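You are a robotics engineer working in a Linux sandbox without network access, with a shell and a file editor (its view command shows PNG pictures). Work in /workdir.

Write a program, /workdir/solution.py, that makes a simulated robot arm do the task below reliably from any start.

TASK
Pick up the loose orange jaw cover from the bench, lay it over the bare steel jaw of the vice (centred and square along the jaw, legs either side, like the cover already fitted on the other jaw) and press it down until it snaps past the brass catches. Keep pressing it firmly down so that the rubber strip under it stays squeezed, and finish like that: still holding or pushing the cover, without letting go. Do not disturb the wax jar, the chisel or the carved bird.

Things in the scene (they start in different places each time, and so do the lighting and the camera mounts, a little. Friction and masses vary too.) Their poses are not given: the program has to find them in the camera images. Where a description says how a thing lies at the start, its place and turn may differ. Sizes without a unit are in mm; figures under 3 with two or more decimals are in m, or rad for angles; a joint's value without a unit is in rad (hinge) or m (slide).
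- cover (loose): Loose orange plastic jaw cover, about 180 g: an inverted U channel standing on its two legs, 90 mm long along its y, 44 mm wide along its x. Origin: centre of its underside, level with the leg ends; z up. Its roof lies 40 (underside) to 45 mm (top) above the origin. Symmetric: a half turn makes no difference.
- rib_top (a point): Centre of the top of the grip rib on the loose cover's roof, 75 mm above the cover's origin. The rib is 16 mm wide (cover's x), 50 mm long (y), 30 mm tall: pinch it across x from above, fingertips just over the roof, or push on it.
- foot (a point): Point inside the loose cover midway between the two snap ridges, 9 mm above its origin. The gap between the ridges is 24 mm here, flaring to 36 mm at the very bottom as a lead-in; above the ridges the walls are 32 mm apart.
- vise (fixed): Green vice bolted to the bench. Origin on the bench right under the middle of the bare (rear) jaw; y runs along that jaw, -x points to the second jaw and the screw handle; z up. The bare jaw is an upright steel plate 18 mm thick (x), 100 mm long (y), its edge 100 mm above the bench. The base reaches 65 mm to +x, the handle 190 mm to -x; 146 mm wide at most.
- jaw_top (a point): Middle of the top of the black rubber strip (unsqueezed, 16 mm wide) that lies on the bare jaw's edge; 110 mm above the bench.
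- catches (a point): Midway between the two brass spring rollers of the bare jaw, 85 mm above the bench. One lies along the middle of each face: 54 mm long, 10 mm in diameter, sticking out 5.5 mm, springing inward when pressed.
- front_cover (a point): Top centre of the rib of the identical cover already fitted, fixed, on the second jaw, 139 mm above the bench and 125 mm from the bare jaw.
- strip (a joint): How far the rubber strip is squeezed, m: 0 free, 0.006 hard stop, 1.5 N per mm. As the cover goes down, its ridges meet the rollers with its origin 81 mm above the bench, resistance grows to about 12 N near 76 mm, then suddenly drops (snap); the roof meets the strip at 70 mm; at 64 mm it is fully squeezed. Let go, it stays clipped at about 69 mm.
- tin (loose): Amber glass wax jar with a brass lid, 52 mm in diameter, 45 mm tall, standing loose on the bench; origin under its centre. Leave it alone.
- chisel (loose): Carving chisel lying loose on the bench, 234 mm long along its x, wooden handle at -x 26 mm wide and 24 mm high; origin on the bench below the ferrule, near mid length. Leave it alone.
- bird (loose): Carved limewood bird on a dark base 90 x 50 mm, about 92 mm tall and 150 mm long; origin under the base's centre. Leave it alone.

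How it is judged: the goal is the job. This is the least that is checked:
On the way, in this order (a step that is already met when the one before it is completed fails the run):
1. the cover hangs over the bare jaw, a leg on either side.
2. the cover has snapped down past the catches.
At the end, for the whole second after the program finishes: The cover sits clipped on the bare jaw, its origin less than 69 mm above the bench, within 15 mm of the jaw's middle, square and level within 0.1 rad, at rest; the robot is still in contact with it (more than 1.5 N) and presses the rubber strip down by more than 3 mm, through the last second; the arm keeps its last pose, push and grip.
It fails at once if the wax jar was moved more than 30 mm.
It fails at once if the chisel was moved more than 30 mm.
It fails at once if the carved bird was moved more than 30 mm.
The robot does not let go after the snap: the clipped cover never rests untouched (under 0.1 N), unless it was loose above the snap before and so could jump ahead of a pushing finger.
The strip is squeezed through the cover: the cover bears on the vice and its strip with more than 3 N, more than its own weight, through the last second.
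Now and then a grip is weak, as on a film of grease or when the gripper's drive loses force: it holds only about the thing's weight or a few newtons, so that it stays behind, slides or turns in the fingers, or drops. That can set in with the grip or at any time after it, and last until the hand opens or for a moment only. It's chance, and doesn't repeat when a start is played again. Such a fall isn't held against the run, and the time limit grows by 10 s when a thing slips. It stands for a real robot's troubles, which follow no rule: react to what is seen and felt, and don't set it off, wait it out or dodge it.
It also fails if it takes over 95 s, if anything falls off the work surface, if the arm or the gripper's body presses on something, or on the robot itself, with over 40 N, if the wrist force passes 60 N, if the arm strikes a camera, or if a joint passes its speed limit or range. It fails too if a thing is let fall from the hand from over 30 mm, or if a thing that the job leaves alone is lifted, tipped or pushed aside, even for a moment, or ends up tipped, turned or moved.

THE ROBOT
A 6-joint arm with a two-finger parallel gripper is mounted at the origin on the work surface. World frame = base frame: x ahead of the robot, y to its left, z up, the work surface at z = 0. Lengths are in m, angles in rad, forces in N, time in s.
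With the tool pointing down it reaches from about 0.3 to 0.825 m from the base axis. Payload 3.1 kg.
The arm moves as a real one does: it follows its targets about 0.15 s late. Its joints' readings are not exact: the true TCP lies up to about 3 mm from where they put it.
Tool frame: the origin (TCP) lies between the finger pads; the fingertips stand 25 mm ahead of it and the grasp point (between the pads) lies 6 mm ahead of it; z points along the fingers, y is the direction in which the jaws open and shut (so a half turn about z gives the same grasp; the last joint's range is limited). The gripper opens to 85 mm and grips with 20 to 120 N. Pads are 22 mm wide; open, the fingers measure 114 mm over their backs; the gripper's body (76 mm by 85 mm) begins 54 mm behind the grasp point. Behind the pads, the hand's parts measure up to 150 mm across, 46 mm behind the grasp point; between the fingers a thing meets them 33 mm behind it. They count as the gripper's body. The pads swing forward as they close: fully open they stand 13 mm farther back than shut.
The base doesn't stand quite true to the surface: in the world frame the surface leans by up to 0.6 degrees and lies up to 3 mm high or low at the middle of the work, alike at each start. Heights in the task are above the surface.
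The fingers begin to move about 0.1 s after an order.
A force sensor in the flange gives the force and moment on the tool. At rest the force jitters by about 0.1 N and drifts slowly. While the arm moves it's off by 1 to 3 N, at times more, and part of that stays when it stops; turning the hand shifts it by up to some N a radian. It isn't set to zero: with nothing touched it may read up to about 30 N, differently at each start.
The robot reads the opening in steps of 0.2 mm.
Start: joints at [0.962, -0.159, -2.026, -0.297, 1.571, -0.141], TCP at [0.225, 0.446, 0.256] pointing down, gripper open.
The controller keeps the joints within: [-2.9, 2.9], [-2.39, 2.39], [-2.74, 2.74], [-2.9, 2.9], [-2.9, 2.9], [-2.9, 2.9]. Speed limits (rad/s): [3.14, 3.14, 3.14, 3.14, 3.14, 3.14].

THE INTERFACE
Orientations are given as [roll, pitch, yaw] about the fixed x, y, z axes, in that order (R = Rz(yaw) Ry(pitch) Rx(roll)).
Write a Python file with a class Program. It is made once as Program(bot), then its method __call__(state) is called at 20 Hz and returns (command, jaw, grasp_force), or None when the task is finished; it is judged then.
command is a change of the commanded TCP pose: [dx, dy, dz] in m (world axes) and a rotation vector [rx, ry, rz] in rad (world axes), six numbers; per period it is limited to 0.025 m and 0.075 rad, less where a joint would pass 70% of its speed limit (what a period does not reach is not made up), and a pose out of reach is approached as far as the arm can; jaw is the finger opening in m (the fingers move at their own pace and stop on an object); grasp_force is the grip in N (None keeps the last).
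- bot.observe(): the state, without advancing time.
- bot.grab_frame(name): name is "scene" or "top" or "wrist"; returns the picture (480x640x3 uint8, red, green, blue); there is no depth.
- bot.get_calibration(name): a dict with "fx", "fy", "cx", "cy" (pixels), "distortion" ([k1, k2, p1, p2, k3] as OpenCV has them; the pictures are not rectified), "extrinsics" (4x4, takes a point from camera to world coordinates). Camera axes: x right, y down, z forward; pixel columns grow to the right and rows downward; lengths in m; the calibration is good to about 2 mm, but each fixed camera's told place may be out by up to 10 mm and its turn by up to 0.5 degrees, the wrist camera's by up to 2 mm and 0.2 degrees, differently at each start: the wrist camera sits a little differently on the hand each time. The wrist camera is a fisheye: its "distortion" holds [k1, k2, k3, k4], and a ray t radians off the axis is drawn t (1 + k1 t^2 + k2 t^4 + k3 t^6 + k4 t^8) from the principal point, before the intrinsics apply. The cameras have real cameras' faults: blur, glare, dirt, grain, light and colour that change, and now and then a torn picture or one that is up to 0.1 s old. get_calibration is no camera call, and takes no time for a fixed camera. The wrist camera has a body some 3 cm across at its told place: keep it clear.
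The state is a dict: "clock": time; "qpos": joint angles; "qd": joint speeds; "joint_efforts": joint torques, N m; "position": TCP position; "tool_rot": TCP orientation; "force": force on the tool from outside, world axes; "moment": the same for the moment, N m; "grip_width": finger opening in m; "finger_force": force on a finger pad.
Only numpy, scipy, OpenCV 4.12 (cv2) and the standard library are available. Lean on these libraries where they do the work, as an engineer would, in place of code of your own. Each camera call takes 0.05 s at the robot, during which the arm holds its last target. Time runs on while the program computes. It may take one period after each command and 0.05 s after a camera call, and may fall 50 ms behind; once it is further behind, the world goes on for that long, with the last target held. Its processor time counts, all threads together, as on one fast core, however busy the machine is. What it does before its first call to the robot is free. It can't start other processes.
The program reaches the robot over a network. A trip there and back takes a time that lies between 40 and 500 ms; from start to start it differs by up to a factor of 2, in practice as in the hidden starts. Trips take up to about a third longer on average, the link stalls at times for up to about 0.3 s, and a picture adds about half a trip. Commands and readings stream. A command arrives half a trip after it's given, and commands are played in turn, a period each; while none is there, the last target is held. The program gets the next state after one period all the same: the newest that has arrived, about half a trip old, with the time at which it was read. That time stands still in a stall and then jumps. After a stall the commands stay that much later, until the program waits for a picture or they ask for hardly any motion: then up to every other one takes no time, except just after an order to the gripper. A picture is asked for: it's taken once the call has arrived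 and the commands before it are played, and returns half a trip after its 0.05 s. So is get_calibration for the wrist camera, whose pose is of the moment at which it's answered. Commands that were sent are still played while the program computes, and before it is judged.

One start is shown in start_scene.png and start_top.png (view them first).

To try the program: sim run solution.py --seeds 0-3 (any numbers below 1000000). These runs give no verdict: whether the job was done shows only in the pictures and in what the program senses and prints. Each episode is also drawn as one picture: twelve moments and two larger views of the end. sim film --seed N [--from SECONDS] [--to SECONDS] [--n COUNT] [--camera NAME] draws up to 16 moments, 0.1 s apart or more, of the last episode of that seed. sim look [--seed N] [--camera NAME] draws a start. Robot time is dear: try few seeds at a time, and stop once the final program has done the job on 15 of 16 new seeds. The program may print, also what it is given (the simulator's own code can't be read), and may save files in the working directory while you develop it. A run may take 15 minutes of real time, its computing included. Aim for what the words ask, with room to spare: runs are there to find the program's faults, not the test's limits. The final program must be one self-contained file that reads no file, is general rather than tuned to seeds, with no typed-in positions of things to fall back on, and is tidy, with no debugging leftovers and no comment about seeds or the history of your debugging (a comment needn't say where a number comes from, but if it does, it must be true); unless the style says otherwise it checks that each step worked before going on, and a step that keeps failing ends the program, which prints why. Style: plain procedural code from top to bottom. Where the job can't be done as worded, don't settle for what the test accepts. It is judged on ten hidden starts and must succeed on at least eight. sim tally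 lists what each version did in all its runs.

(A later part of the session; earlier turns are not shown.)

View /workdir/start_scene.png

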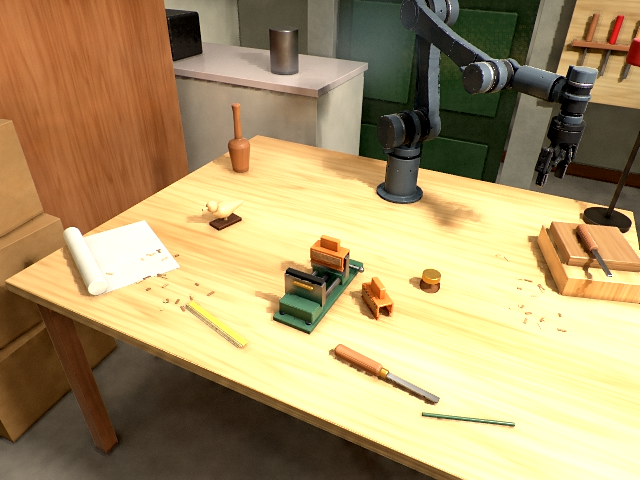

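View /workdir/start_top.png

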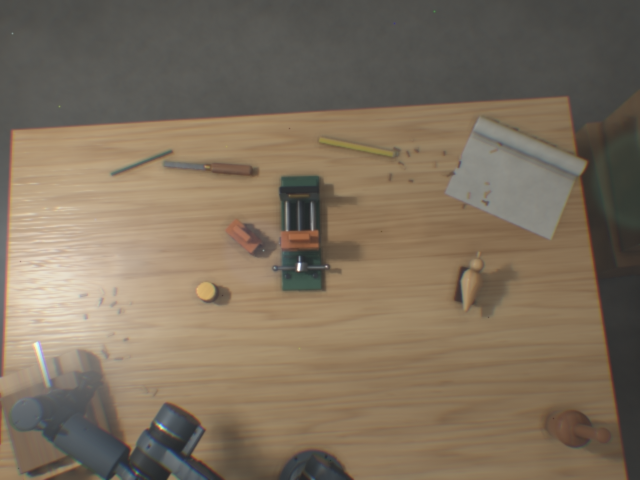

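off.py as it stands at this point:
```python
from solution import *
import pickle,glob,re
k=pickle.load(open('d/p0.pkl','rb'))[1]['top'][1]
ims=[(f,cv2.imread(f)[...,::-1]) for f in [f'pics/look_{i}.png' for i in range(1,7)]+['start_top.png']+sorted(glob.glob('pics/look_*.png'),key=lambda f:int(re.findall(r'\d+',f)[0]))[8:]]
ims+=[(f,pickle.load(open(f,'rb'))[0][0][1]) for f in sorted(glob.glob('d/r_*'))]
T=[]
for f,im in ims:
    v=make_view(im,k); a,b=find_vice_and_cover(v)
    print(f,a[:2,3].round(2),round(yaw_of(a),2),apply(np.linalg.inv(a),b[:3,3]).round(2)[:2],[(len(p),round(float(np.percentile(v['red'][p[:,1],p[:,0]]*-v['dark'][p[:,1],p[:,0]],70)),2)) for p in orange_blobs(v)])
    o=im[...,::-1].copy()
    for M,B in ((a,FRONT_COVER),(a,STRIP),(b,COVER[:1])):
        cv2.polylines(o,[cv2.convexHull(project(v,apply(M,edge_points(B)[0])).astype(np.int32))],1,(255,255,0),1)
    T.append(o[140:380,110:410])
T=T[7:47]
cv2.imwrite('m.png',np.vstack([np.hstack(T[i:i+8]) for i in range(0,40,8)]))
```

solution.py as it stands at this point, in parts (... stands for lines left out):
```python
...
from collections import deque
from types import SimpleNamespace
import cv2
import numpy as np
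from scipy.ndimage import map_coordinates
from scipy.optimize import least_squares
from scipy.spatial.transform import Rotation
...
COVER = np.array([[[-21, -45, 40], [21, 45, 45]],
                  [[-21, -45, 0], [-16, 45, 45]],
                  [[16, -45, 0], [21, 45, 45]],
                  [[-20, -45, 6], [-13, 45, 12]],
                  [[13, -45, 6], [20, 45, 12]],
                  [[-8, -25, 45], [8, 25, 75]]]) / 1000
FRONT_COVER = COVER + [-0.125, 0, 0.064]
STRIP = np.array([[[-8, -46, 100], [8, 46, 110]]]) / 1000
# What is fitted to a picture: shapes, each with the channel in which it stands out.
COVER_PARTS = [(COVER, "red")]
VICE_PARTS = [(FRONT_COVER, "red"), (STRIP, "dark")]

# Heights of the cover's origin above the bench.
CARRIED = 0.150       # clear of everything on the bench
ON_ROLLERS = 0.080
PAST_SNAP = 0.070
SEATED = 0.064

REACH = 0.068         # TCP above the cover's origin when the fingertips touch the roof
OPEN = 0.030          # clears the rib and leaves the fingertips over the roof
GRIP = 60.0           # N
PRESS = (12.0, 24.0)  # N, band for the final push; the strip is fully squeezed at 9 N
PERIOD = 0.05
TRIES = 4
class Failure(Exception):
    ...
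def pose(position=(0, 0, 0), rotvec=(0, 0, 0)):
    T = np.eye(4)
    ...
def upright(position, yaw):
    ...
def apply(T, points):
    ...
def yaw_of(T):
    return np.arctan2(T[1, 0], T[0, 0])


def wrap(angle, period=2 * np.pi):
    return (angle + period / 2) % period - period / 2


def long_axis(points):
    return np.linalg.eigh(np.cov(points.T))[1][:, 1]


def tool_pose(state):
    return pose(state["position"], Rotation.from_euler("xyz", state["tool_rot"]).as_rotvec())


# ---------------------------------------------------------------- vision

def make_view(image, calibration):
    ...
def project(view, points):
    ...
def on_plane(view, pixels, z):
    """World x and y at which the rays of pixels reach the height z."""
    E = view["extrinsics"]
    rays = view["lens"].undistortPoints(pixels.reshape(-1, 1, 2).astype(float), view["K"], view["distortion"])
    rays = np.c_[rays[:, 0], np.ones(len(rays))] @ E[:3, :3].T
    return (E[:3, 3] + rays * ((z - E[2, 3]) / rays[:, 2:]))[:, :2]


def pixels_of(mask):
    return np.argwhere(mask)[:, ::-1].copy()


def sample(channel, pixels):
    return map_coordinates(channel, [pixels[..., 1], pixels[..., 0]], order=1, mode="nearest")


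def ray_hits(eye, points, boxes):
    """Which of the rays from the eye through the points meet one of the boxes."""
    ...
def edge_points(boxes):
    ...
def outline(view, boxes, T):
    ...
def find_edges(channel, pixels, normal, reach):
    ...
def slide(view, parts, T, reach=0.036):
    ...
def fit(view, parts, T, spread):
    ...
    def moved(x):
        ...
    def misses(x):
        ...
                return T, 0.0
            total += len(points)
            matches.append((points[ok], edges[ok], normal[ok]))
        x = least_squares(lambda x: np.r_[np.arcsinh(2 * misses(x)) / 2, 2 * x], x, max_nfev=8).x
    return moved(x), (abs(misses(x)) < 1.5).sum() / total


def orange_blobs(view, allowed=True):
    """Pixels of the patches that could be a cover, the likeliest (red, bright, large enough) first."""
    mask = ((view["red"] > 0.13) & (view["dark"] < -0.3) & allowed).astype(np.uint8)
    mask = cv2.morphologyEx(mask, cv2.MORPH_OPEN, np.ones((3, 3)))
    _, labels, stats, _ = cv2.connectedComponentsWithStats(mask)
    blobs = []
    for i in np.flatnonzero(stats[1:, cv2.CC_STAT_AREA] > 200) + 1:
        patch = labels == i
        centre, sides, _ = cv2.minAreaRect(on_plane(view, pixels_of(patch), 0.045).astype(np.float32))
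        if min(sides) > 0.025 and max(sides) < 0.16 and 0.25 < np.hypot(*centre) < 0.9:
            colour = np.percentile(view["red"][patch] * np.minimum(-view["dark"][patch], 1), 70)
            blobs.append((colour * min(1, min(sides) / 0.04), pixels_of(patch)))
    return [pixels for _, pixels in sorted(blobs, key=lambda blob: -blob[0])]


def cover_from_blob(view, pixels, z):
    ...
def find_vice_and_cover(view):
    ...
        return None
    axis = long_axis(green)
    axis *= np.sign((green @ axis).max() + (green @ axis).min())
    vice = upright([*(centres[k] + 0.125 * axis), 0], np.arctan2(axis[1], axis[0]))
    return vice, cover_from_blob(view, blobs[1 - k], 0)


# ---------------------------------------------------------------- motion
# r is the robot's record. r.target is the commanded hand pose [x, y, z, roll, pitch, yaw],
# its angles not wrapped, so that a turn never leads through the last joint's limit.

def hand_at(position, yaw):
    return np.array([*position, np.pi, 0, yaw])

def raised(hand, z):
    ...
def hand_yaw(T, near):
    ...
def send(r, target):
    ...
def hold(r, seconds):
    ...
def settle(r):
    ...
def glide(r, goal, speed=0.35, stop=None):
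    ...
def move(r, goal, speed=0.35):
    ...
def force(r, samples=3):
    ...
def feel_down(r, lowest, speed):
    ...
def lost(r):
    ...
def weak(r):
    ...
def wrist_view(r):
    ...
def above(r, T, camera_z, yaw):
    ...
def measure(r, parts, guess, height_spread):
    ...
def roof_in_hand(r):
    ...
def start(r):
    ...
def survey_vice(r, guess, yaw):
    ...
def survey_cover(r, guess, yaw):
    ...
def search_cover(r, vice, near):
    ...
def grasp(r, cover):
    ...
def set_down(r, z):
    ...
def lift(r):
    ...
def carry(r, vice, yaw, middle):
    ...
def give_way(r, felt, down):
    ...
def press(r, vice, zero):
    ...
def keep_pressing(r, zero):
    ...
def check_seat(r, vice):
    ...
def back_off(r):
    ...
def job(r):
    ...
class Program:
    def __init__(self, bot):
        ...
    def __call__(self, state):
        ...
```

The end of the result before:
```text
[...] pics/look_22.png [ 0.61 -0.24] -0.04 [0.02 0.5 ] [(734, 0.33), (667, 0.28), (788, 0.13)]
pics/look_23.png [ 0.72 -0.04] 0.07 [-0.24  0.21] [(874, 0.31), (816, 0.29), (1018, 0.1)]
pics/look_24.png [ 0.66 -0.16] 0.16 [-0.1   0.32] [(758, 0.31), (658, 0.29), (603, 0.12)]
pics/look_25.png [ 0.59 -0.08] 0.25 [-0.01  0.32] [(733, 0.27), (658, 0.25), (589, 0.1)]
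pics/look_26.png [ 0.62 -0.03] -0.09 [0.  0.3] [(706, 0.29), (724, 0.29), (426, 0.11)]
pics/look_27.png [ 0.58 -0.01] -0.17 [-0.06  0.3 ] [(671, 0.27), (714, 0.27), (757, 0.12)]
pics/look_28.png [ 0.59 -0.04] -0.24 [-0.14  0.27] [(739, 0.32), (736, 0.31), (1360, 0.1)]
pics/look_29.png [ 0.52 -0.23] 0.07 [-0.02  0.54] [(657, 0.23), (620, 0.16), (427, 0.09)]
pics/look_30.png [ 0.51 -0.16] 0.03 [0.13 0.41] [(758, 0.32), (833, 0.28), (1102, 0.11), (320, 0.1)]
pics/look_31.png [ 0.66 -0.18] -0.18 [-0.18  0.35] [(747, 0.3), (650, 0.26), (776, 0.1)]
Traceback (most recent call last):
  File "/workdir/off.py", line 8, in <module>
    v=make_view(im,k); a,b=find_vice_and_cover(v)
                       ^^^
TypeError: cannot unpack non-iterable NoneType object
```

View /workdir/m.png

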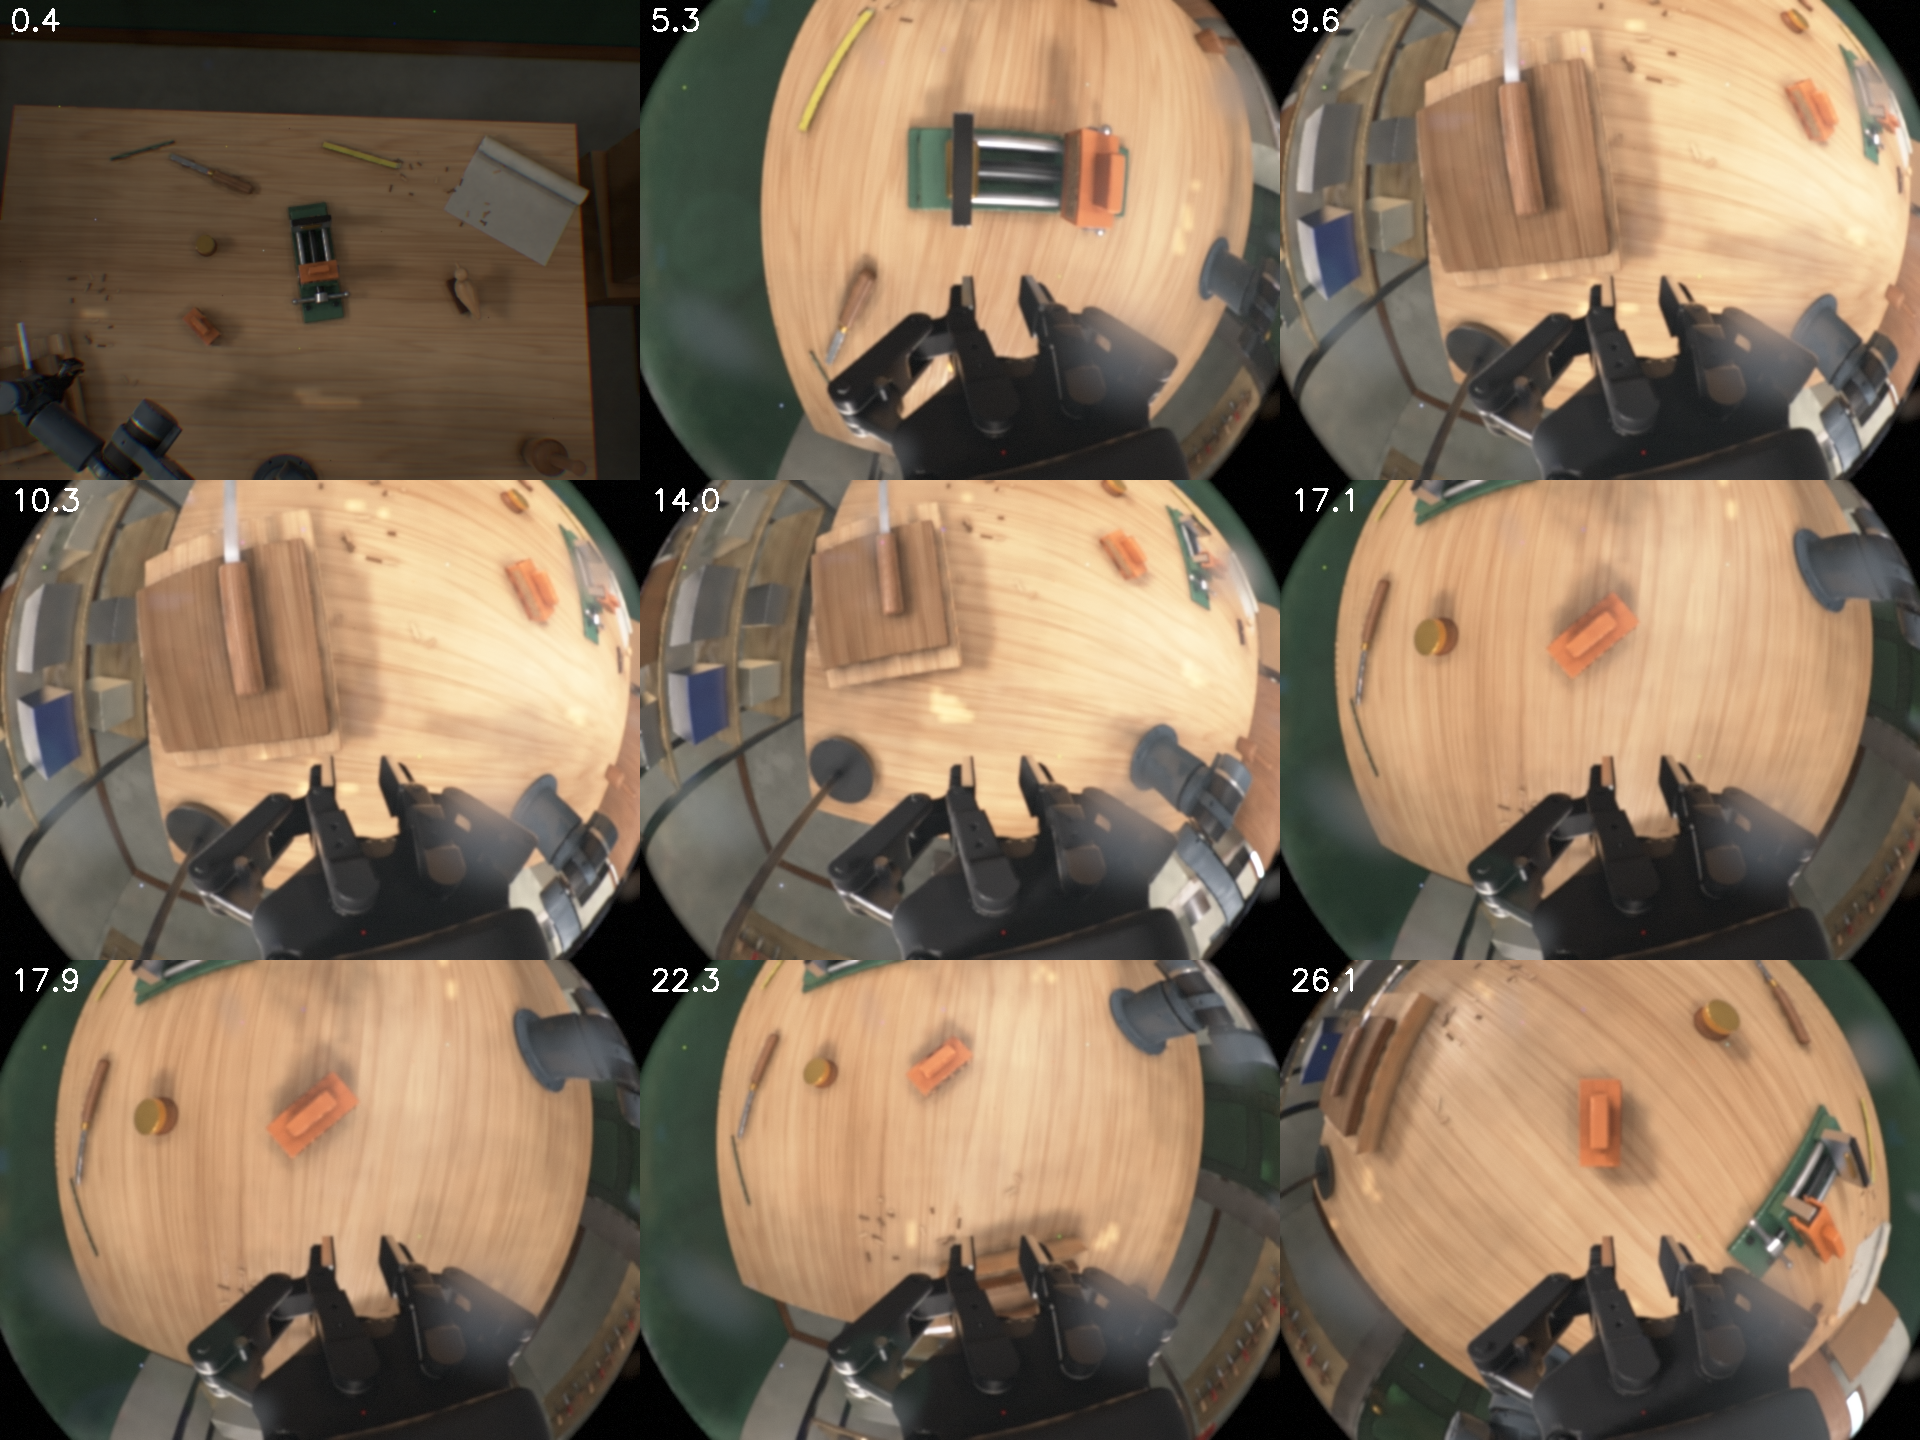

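```bash
cd /workdir; python3 -c "
from solution import *
import pickle
k=pickle.load(open('d/p0.pkl','rb'))[1]['top'][1]
R=[]
for i in range(9,49):
    im=cv2.imread(f'pics/look_{i}.png'); v=make_view(im[...,::-1],k)
    if find_vice_and_cover(v) is None or i==29:
        print(i,len(orange_blobs(v)))
        R.append(np.hstack([im,np.dstack([np.clip(v['red']*300+128,0,255).astype(np.uint8)]*3),np.dstack([(v['red']<-.26)*255,(v['red']>.13)*255,(v['red']>.2)*255]).astype(np.uint8)]))
cv2.imwrite('m.png',np.vstack(R))"
```

View /workdir/m.png

```text
29 3
32 3
```

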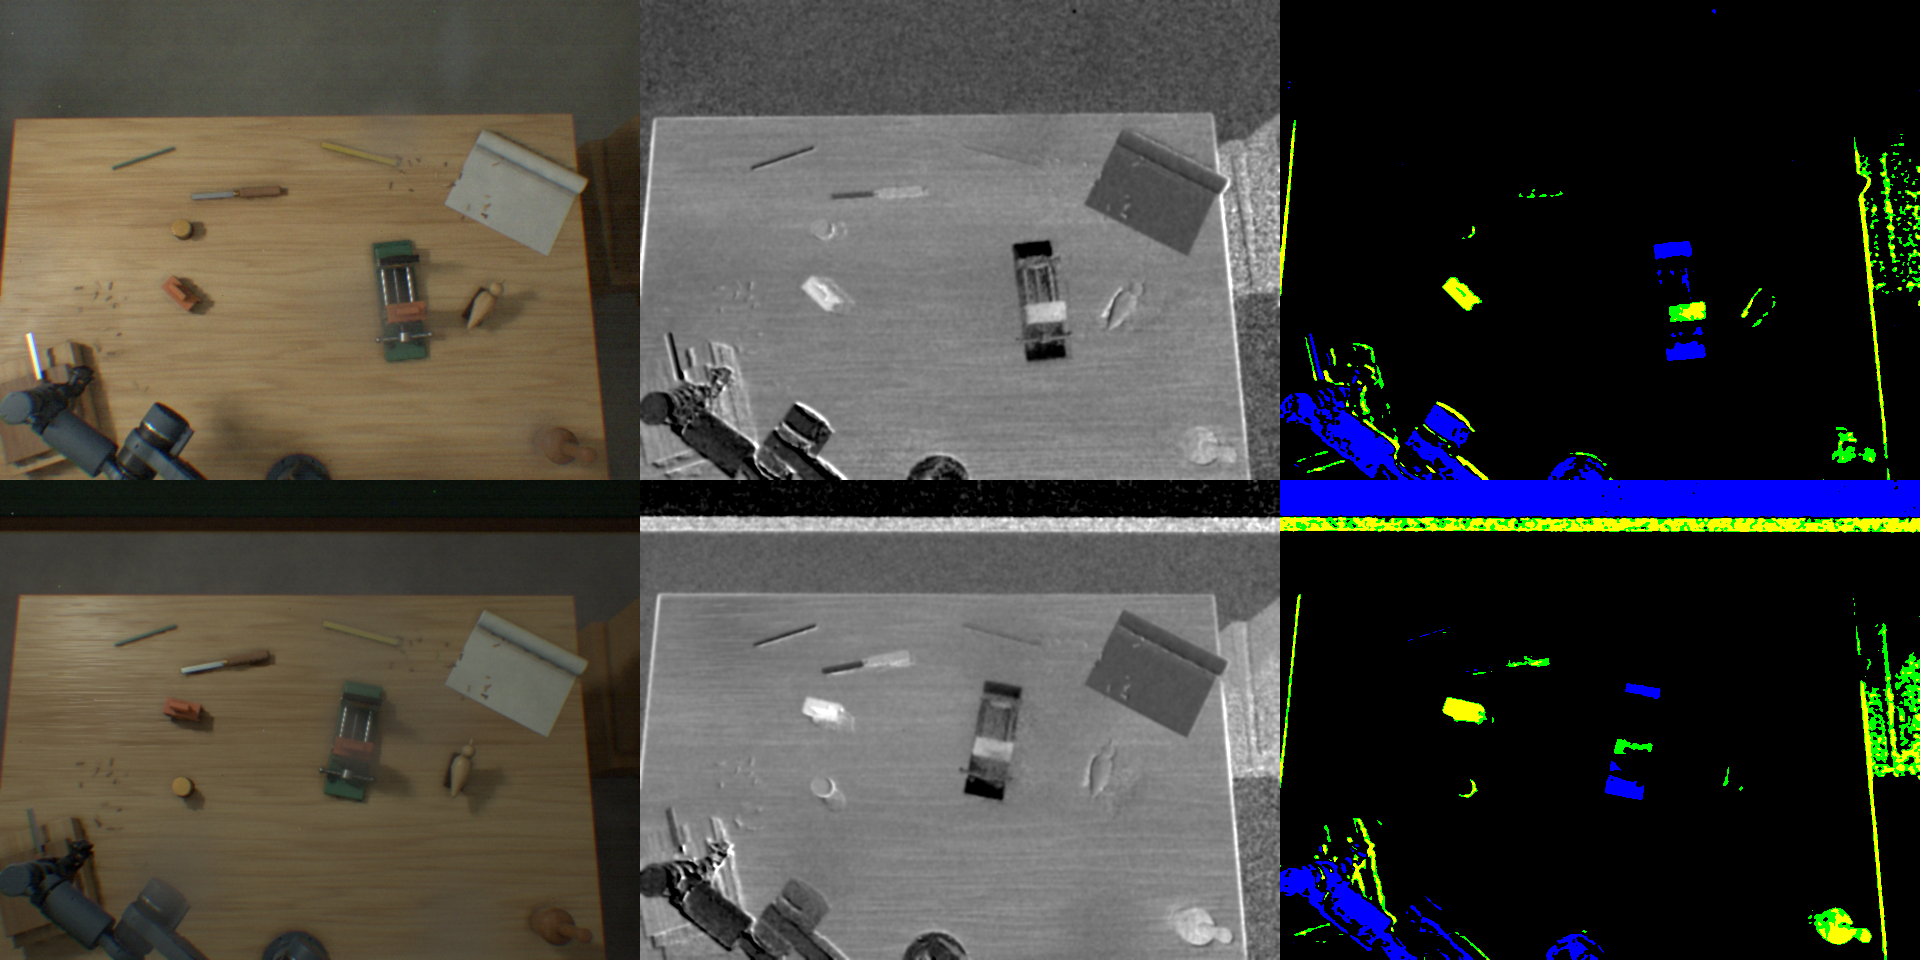

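```bash
cd /workdir; python3 - <<'E'
s=open('solution.py').read()
a=s.index("def orange_blobs"); b=s.index("# ---------------------------------------------------------------- motion")
s=s[:a]+'''def bench_map(view, channel, z):
    """A channel redrawn on the BENCH grid, as if all that it shows lay at the height z."""
    points = np.c_[BENCH.reshape(-1, 2), np.full(BENCH.size // 2, z)]
    pixels = project(view, points).reshape(BENCH.shape).astype(np.float32)
    return cv2.remap(channel.astype(np.float32), pixels, None, cv2.INTER_LINEAR)


def stands_out(chart, yaw, half_x, half_y, ahead=0.0):
    """For each cell, how far a rectangle there (or ahead of it) exceeds a rim around it."""
    n = int((ahead + np.hypot(half_x, half_y) + 0.025) / CELL)
    u, v = np.mgrid[-n:n + 1, -n:n + 1] * CELL
    x, y = u * np.cos(yaw) + v * np.sin(yaw) - ahead, v * np.cos(yaw) - u * np.sin(yaw)
    outside = np.maximum(abs(x) - half_x, abs(y) - half_y)
    inner, rim = outside < 0, (outside >= 0) & (outside < 0.016)
    return cv2.filter2D(chart, -1, inner / inner.sum() - rim / rim.sum())


def best_match(scores, yaws, z):
    """The pose and the value of the highest of the scores, one chart for each yaw."""
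    k, i, j = np.unravel_index(np.argmax(scores), np.shape(scores))
    return upright([*BENCH[i, j], z], yaws[k]), scores[k][i, j]


def find_vice(view):
    """Rough pose of the vice: a long green base with an orange cover across it near one end."""
    red = np.clip(view["red"], -0.25, 0.25)
    base, cover = bench_map(view, -red, 0.02), bench_map(view, red, 0.105)
    yaws = np.radians(np.arange(0, 360, 5))
    scores = [np.maximum(stands_out(base, yaw, 0.128, 0.052, 0.062), 0) * stands_out(cover, yaw, 0.022, 0.045)
              for yaw in yaws]
    return best_match(scores, yaws, 0)[0] @ pose([0.125, 0, 0])


def find_cover(view, vice):
    """Rough pose of the loose cover, on the bench or on the bare jaw; None if nothing is like it."""
    orange = np.clip(view["red"], 0, 0.3) * np.minimum(-view["dark"], 1)
    fitted = project(view, apply(vice, edge_points(FRONT_COVER)[0]))
    cv2.fillConvexPoly(orange, cv2.convexHull(fitted.astype(np.int32)), 0)
    chart = bench_map(view, orange, vice[2, 3] + 0.04)
    yaws = np.radians(np.arange(0, 180, 7.5))
    cover, score = best_match([stands_out(chart, yaw, 0.023, 0.046) for yaw in yaws], yaws, vice[2, 3])
    if score < 0.03:
        return None
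    seen_at = project(view, apply(cover, [[0, 0, 0.04]]))
    x, y, _ = apply(np.linalg.inv(vice), [*on_plane(view, seen_at, vice[2, 3] + ON_ROLLERS + 0.045)[0], 0])
    on_jaw = abs(x) < 0.02 and abs(y) < 0.05 and abs(wrap(yaw_of(cover) - yaw_of(vice), np.pi)) < 0.35
    return vice @ pose([0, y, ON_ROLLERS]) if on_jaw else cover


'''+s[b:]
a=s.index("def pixels_of"); b=s.index("def sample"); s=s[:a]+s[b:]
a=s.index("def long_axis"); b=s.index("def tool_pose"); s=s[:a]+s[b:]
s=s.replace('''# Heights of the cover's''','''# The grid on which things are searched for: world x and y of each cell, over the arm's reach.
CELL = 0.004
BENCH = np.moveaxis(np.mgrid[0.2:0.9:CELL, -0.6:0.6:CELL], 0, -1)

# Heights of the cover's''')
open('solution.py','w').write(s)
E
cat > off.py <<'E'
from solution import *
import solution,time
import pickle,glob,re
S=[]
bm=solution.best_match
def b2(s,y,z):
    r=bm(s,y,z); m=np.max(s,axis=0); m[np.linalg.norm(BENCH-r[0][:2,3],axis=2)<.1]=0; S.append((round(float(r[1]),3),round(float(m.max()/r[1]),2))); return r
solution.best_match=b2
k=pickle.load(open('d/p0.pkl','rb'))[1]['top'][1]
ims=[(f,cv2.imread(f)[...,::-1]) for f in [f'pics/look_{i}.png' for i in range(1,7)]+['start_top.png']+sorted(glob.glob('pics/look_*.png'),key=lambda f:int(re.findall(r'\d+',f)[0]))[8:]]
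ims+=[(f,pickle.load(open(f,'rb'))[0][0][1]) for f in sorted(glob.glob('d/r_*'))]
T=[]
for f,im in ims:
    t=time.time();v=make_view(im,k); a=find_vice(v);b=find_cover(v,a)
    print(f,a[:2,3].round(2),round(yaw_of(a),2),apply(np.linalg.inv(a),b[:3,3]).round(2),S[-2:],round(time.time()-t,2))
    o=im[...,::-1].copy()
    for M,B in ((a,FRONT_COVER),(a,STRIP),(b,COVER[:1])):
        cv2.polylines(o,[cv2.convexHull(project(v,apply(M,edge_points(B)[0])).astype(np.int32))],1,(255,255,0),1)
    T.append(o[140:380,130:430])
T=T[6:48]
cv2.imwrite('m.png',np.vstack([np.hstack(T[i:i+7]) for i in range(0,42,7)]))
E
python3 off.py
```

View /workdir/m.png

```text
pics/look_1.png [0.14 0.6 ] 3.14 [-0.27  0.53  0.  ] [(0.011, 0.96), (0.179, 1.0)] 3.22
pics/look_2.png [ 0.69 -0.06] -0.17 [-0.23  0.21  0.  ] [(0.022, 0.31), (0.161, 0.32)] 3.28
pics/look_3.png [ 0.66 -0.1 ] 0.0 [0.02 0.29 0.  ] [(0.021, 0.4), (0.152, 0.2)] 3.14
pics/look_4.png [ 0.67 -0.  ] -0.35 [-0.07  0.24  0.  ] [(0.035, 0.26), (0.173, 0.26)] 3.14
pics/look_5.png [ 0.58 -0.08] -0.09 [-0.1   0.26  0.  ] [(0.015, 0.38), (0.17, 0.31)] 3.09
pics/look_6.png [ 0.6  -0.09] -0.09 [-0.1   0.47  0.  ] [(0.02, 0.32), (0.177, 0.23)] 3.17
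start_top.png [0.71 0.  ] 0.0 [-0.1   0.15  0.  ] [(0.019, 0.32), (0.128, 0.3)] 3.39
pics/look_9.png [ 0.62 -0.14] -0.26 [-0.2   0.45  0.  ] [(0.02, 0.34), (0.213, 0.23)] 3.15
pics/look_10.png [ 0.61 -0.11] 0.0 [0.05 0.44 0.  ] [(0.019, 0.55), (0.188, 0.26)] 3.14
pics/look_11.png [ 0.58 -0.05] -0.09 [-0.07  0.2   0.  ] [(0.025, 0.35), (0.201, 0.26)] 3.1
pics/look_12.png [ 0.62 -0.12] 0.17 [-0.08  0.38  0.  ] [(0.02, 0.29), (0.154, 0.41)] 3.1
pics/look_13.png [0.71 0.02] -0.26 [-0.31  0.14  0.  ] [(0.015, 0.51), (0.182, 0.44)] 3.18
pics/look_14.png [ 0.64 -0.03] -0.09 [-0.02  0.27  0.  ] [(0.025, 0.28), (0.174, 0.19)] 3.09
pics/look_15.png [ 0.6  -0.06] -0.09 [-0.27  0.32  0.  ] [(0.023, 0.38), (0.172, 0.29)] 3.58
pics/look_16.png [ 0.68 -0.08] 0.09 [-0.04  0.35  0.  ] [(0.026, 0.23), (0.191, 0.31)] 3.36
pics/look_17.png [ 0.59 -0.11] -0.17 [-0.02  0.33  0.  ] [(0.016, 0.39), (0.178, 0.28)] 3.86
pics/look_18.png [ 0.7  -0.08] -0.17 [-0.35  0.38  0.  ] [(0.016, 0.4), (0.165, 0.34)] 3.22
pics/look_19.png [0.7 0. ] 0.0 [-0.24  0.31  0.  ] [(0.011, 0.78), (0.145, 0.37)] 3.14
pics/look_20.png [ 0.64 -0.2 ] 0.09 [-0.16  0.54  0.  ] [(0.03, 0.3), (0.164, 0.32)] 3.15
pics/look_21.png [ 0.55 -0.05] -0.35 [-0.17  0.31  0.  ] [(0.03, 0.26), (0.181, 0.23)] 3.3
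pics/look_22.png [ 0.61 -0.24] -0.09 [-0.   0.5  0. ] [(0.02, 0.6), (0.184, 0.26)] 3.39
pics/look_23.png [0.69 0.1 ] 1.57 [-0.14  0.08  0.  ] [(0.009, 0.85), (0.167, 0.92)] 3.21
pics/look_24.png [ 0.66 -0.16] 0.17 [-0.09  0.32  0.  ] [(0.021, 0.36), (0.205, 0.24)] 3.2
pics/look_25.png [ 0.6  -0.08] 0.26 [-0.01  0.33  0.  ] [(0.023, 0.46), (0.187, 0.14)] 3.13
pics/look_26.png [ 0.62 -0.03] -0.09 [0.  0.3 0. ] [(0.025, 0.37), (0.201, 0.25)] 3.15
pics/look_27.png [ 0.58 -0.01] -0.17 [-0.06  0.3   0.  ] [(0.023, 0.43), (0.201, 0.27)] 3.06
pics/look_28.png [ 0.59 -0.04] -0.26 [-0.15  0.27  0.  ] [(0.023, 0.49), (0.188, 0.32)] 3.04
pics/look_29.png [ 0.52 -0.23] 0.09 [-0.01  0.54  0.  ] [(0.016, 0.6), (0.155, 0.25)] 3.03
pics/look_30.png [ 0.51 -0.16] 0.0 [0.12 0.42 0.  ] [(0.025, 0.47), (0.155, 0.33)] 3.1
pics/look_31.png [ 0.66 -0.17] -0.17 [-0.18  0.35  0.  ] [(0.027, 0.26), (0.18, 0.18)] 3.12
pics/look_32.png [ 0.63 -0.14] -0.26 [-0.11  0.44  0.  ] [(0.008, 0.99), (0.178, 0.29)] 3.11
pics/look_33.png [ 0.63 -0.11] 0.09 [-0.24  0.5   0.  ] [(0.023, 0.4), (0.162, 0.25)] 3.25
pics/look_34.png [0.61 0.02] -0.17 [-0.14  0.25  0.  ] [(0.021, 0.31), (0.13, 0.25)] 3.34
pics/look_35.png [ 0.66 -0.09] 0.26 [-0.13  0.35  0.  ] [(0.027, 0.65), (0.195, 0.36)] 3.15
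pics/look_36.png [ 0.57 -0.12] 0.26 [-0.04  0.42  0.  ] [(0.018, 0.66), (0.133, 0.36)] 3.17
pics/look_37.png [ 0.62 -0.11] -0.09 [-0.31  0.39  0.  ] [(0.023, 0.36), (0.186, 0.31)] 3.23
pics/look_38.png [ 0.59 -0.23] 0.17 [0.15 0.32 0.  ] [(0.024, 0.28), (0.158, 0.38)] 3.23
pics/look_39.png [ 0.49 -0.14] -0.09 [-0.07  0.36  0.  ] [(0.025, 0.29), (0.208, 0.22)] 3.36
pics/look_40.png [ 0.71 -0.02] -0.26 [-0.38  0.32  0.  ] [(0.026, 0.43), (0.136, 0.3)] 3.25
pics/look_41.png [ 0.5  -0.13] 0.17 [-0.02  0.42  0.  ] [(0.021, 0.37), (0.152, 0.5)] 3.15
pics/look_42.png [ 0.66 -0.14] -0.09 [-0.01  0.3   0.  ] [(0.024, 0.41), (0.18, 0.34)] 3.08
pics/look_43.png [ 0.7  -0.08] 0.17 [-0.17  0.35  0.  ] [(0.023, 0.3), (0.18, 0.32)] 3.23
pics/look_44.png [ 0.56 -0.13] 0.26 [0.04 0.5  0.  ] [(0.029, 0.28), (0.143, 0.37)] 3.16
pics/look_45.png [ 0.6  -0.08] -0.09 [-0.07  0.45  0.  ] [(0.017, 0.41), (0.181, 0.37)] 3.08
pics/look_46.png [ 0.55 -0.25] 0.09 [-0.05  0.62  0.  ] [(0.03, 0.32), (0.155, 0.3)] 3.16
pics/look_47.png [ 0.56 -0.02] 0.26 [0.05 0.23 0.  ] [(0.026, 0.27), (0.183, 0.31)] 3.32
pics/look_48.png [ 0.67 -0.05] -0.26 [-0.21  0.24  0.  ] [(0.022, 0.28), (0.182, 0.26)] 4.32
d/r_03786.pkl [ 0.63 -0.02] 0.09 [-0.21  0.3   0.  ] [(0.026, 0.3), (0.168, 0.26)] 3.48
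d/r_06022.pkl [ 0.69 -0.06] -0.17 [-0.23  0.21  0.  ] [(0.022, 0.3), (0.167, 0.28)] 4.5
d/r_18876.pkl [ 0.58 -0.1 ] -0.35 [-0.26  0.33  0.  ] [(0.023, 0.51), (0.166, 0.15)] 3.96
d/r_21767.pkl [0.14 0.6 ] 3.14 [-0.52  0.37  0.  ] [(0.011, 0.97), (0.179, 1.0)] 3.58
d/r_33473.pkl [ 0.58 -0.08] -0.09 [-0.1   0.26  0.  ] [(0.015, 0.38), (0.17, 0.31)] 3.58
d/r_40531.pkl [ 0.56 -0.11] -0.17 [-0.11  0.43  0.  ] [(0.025, 0.47), (0.174, 0.17)] 4.57
d/r_42699.pkl [ 0.63 -0.06] -0.26 [-0.07  0.39  0.  ] [(0.029, 0.27), (0.145, 0.25)] 3.76
d/r_52226.pkl [ 0.63 -0.08] -0.26 [-0.11  0.33  0.  ] [(0.028, 0.26), (0.163, 0.29)] 3.36
d/r_65077.pkl [ 0.66 -0.09] -0.26 [-0.21  0.44  0.  ] [(0.02, 0.34), (0.161, 0.27)] 3.85
d/r_72058.pkl [ 0.66 -0.1 ] 0.0 [0.02 0.29 0.  ] [(0.021, 0.39), (0.155, 0.2)] 3.47
d/r_77860.pkl [ 0.6  -0.09] -0.09 [-0.1   0.47  0.  ] [(0.02, 0.31), (0.181, 0.23)] 3.82
d/r_78579.pkl [ 0.54 -0.14] 0.17 [0.03 0.47 0.  ] [(0.034, 0.23), (0.148, 0.24)] 4.88
d/r_80998.pkl [ 0.67 -0.  ] -0.35 [-0.07  0.24  0.  ] [(0.035, 0.26), (0.158, 0.28)] 4.06
```

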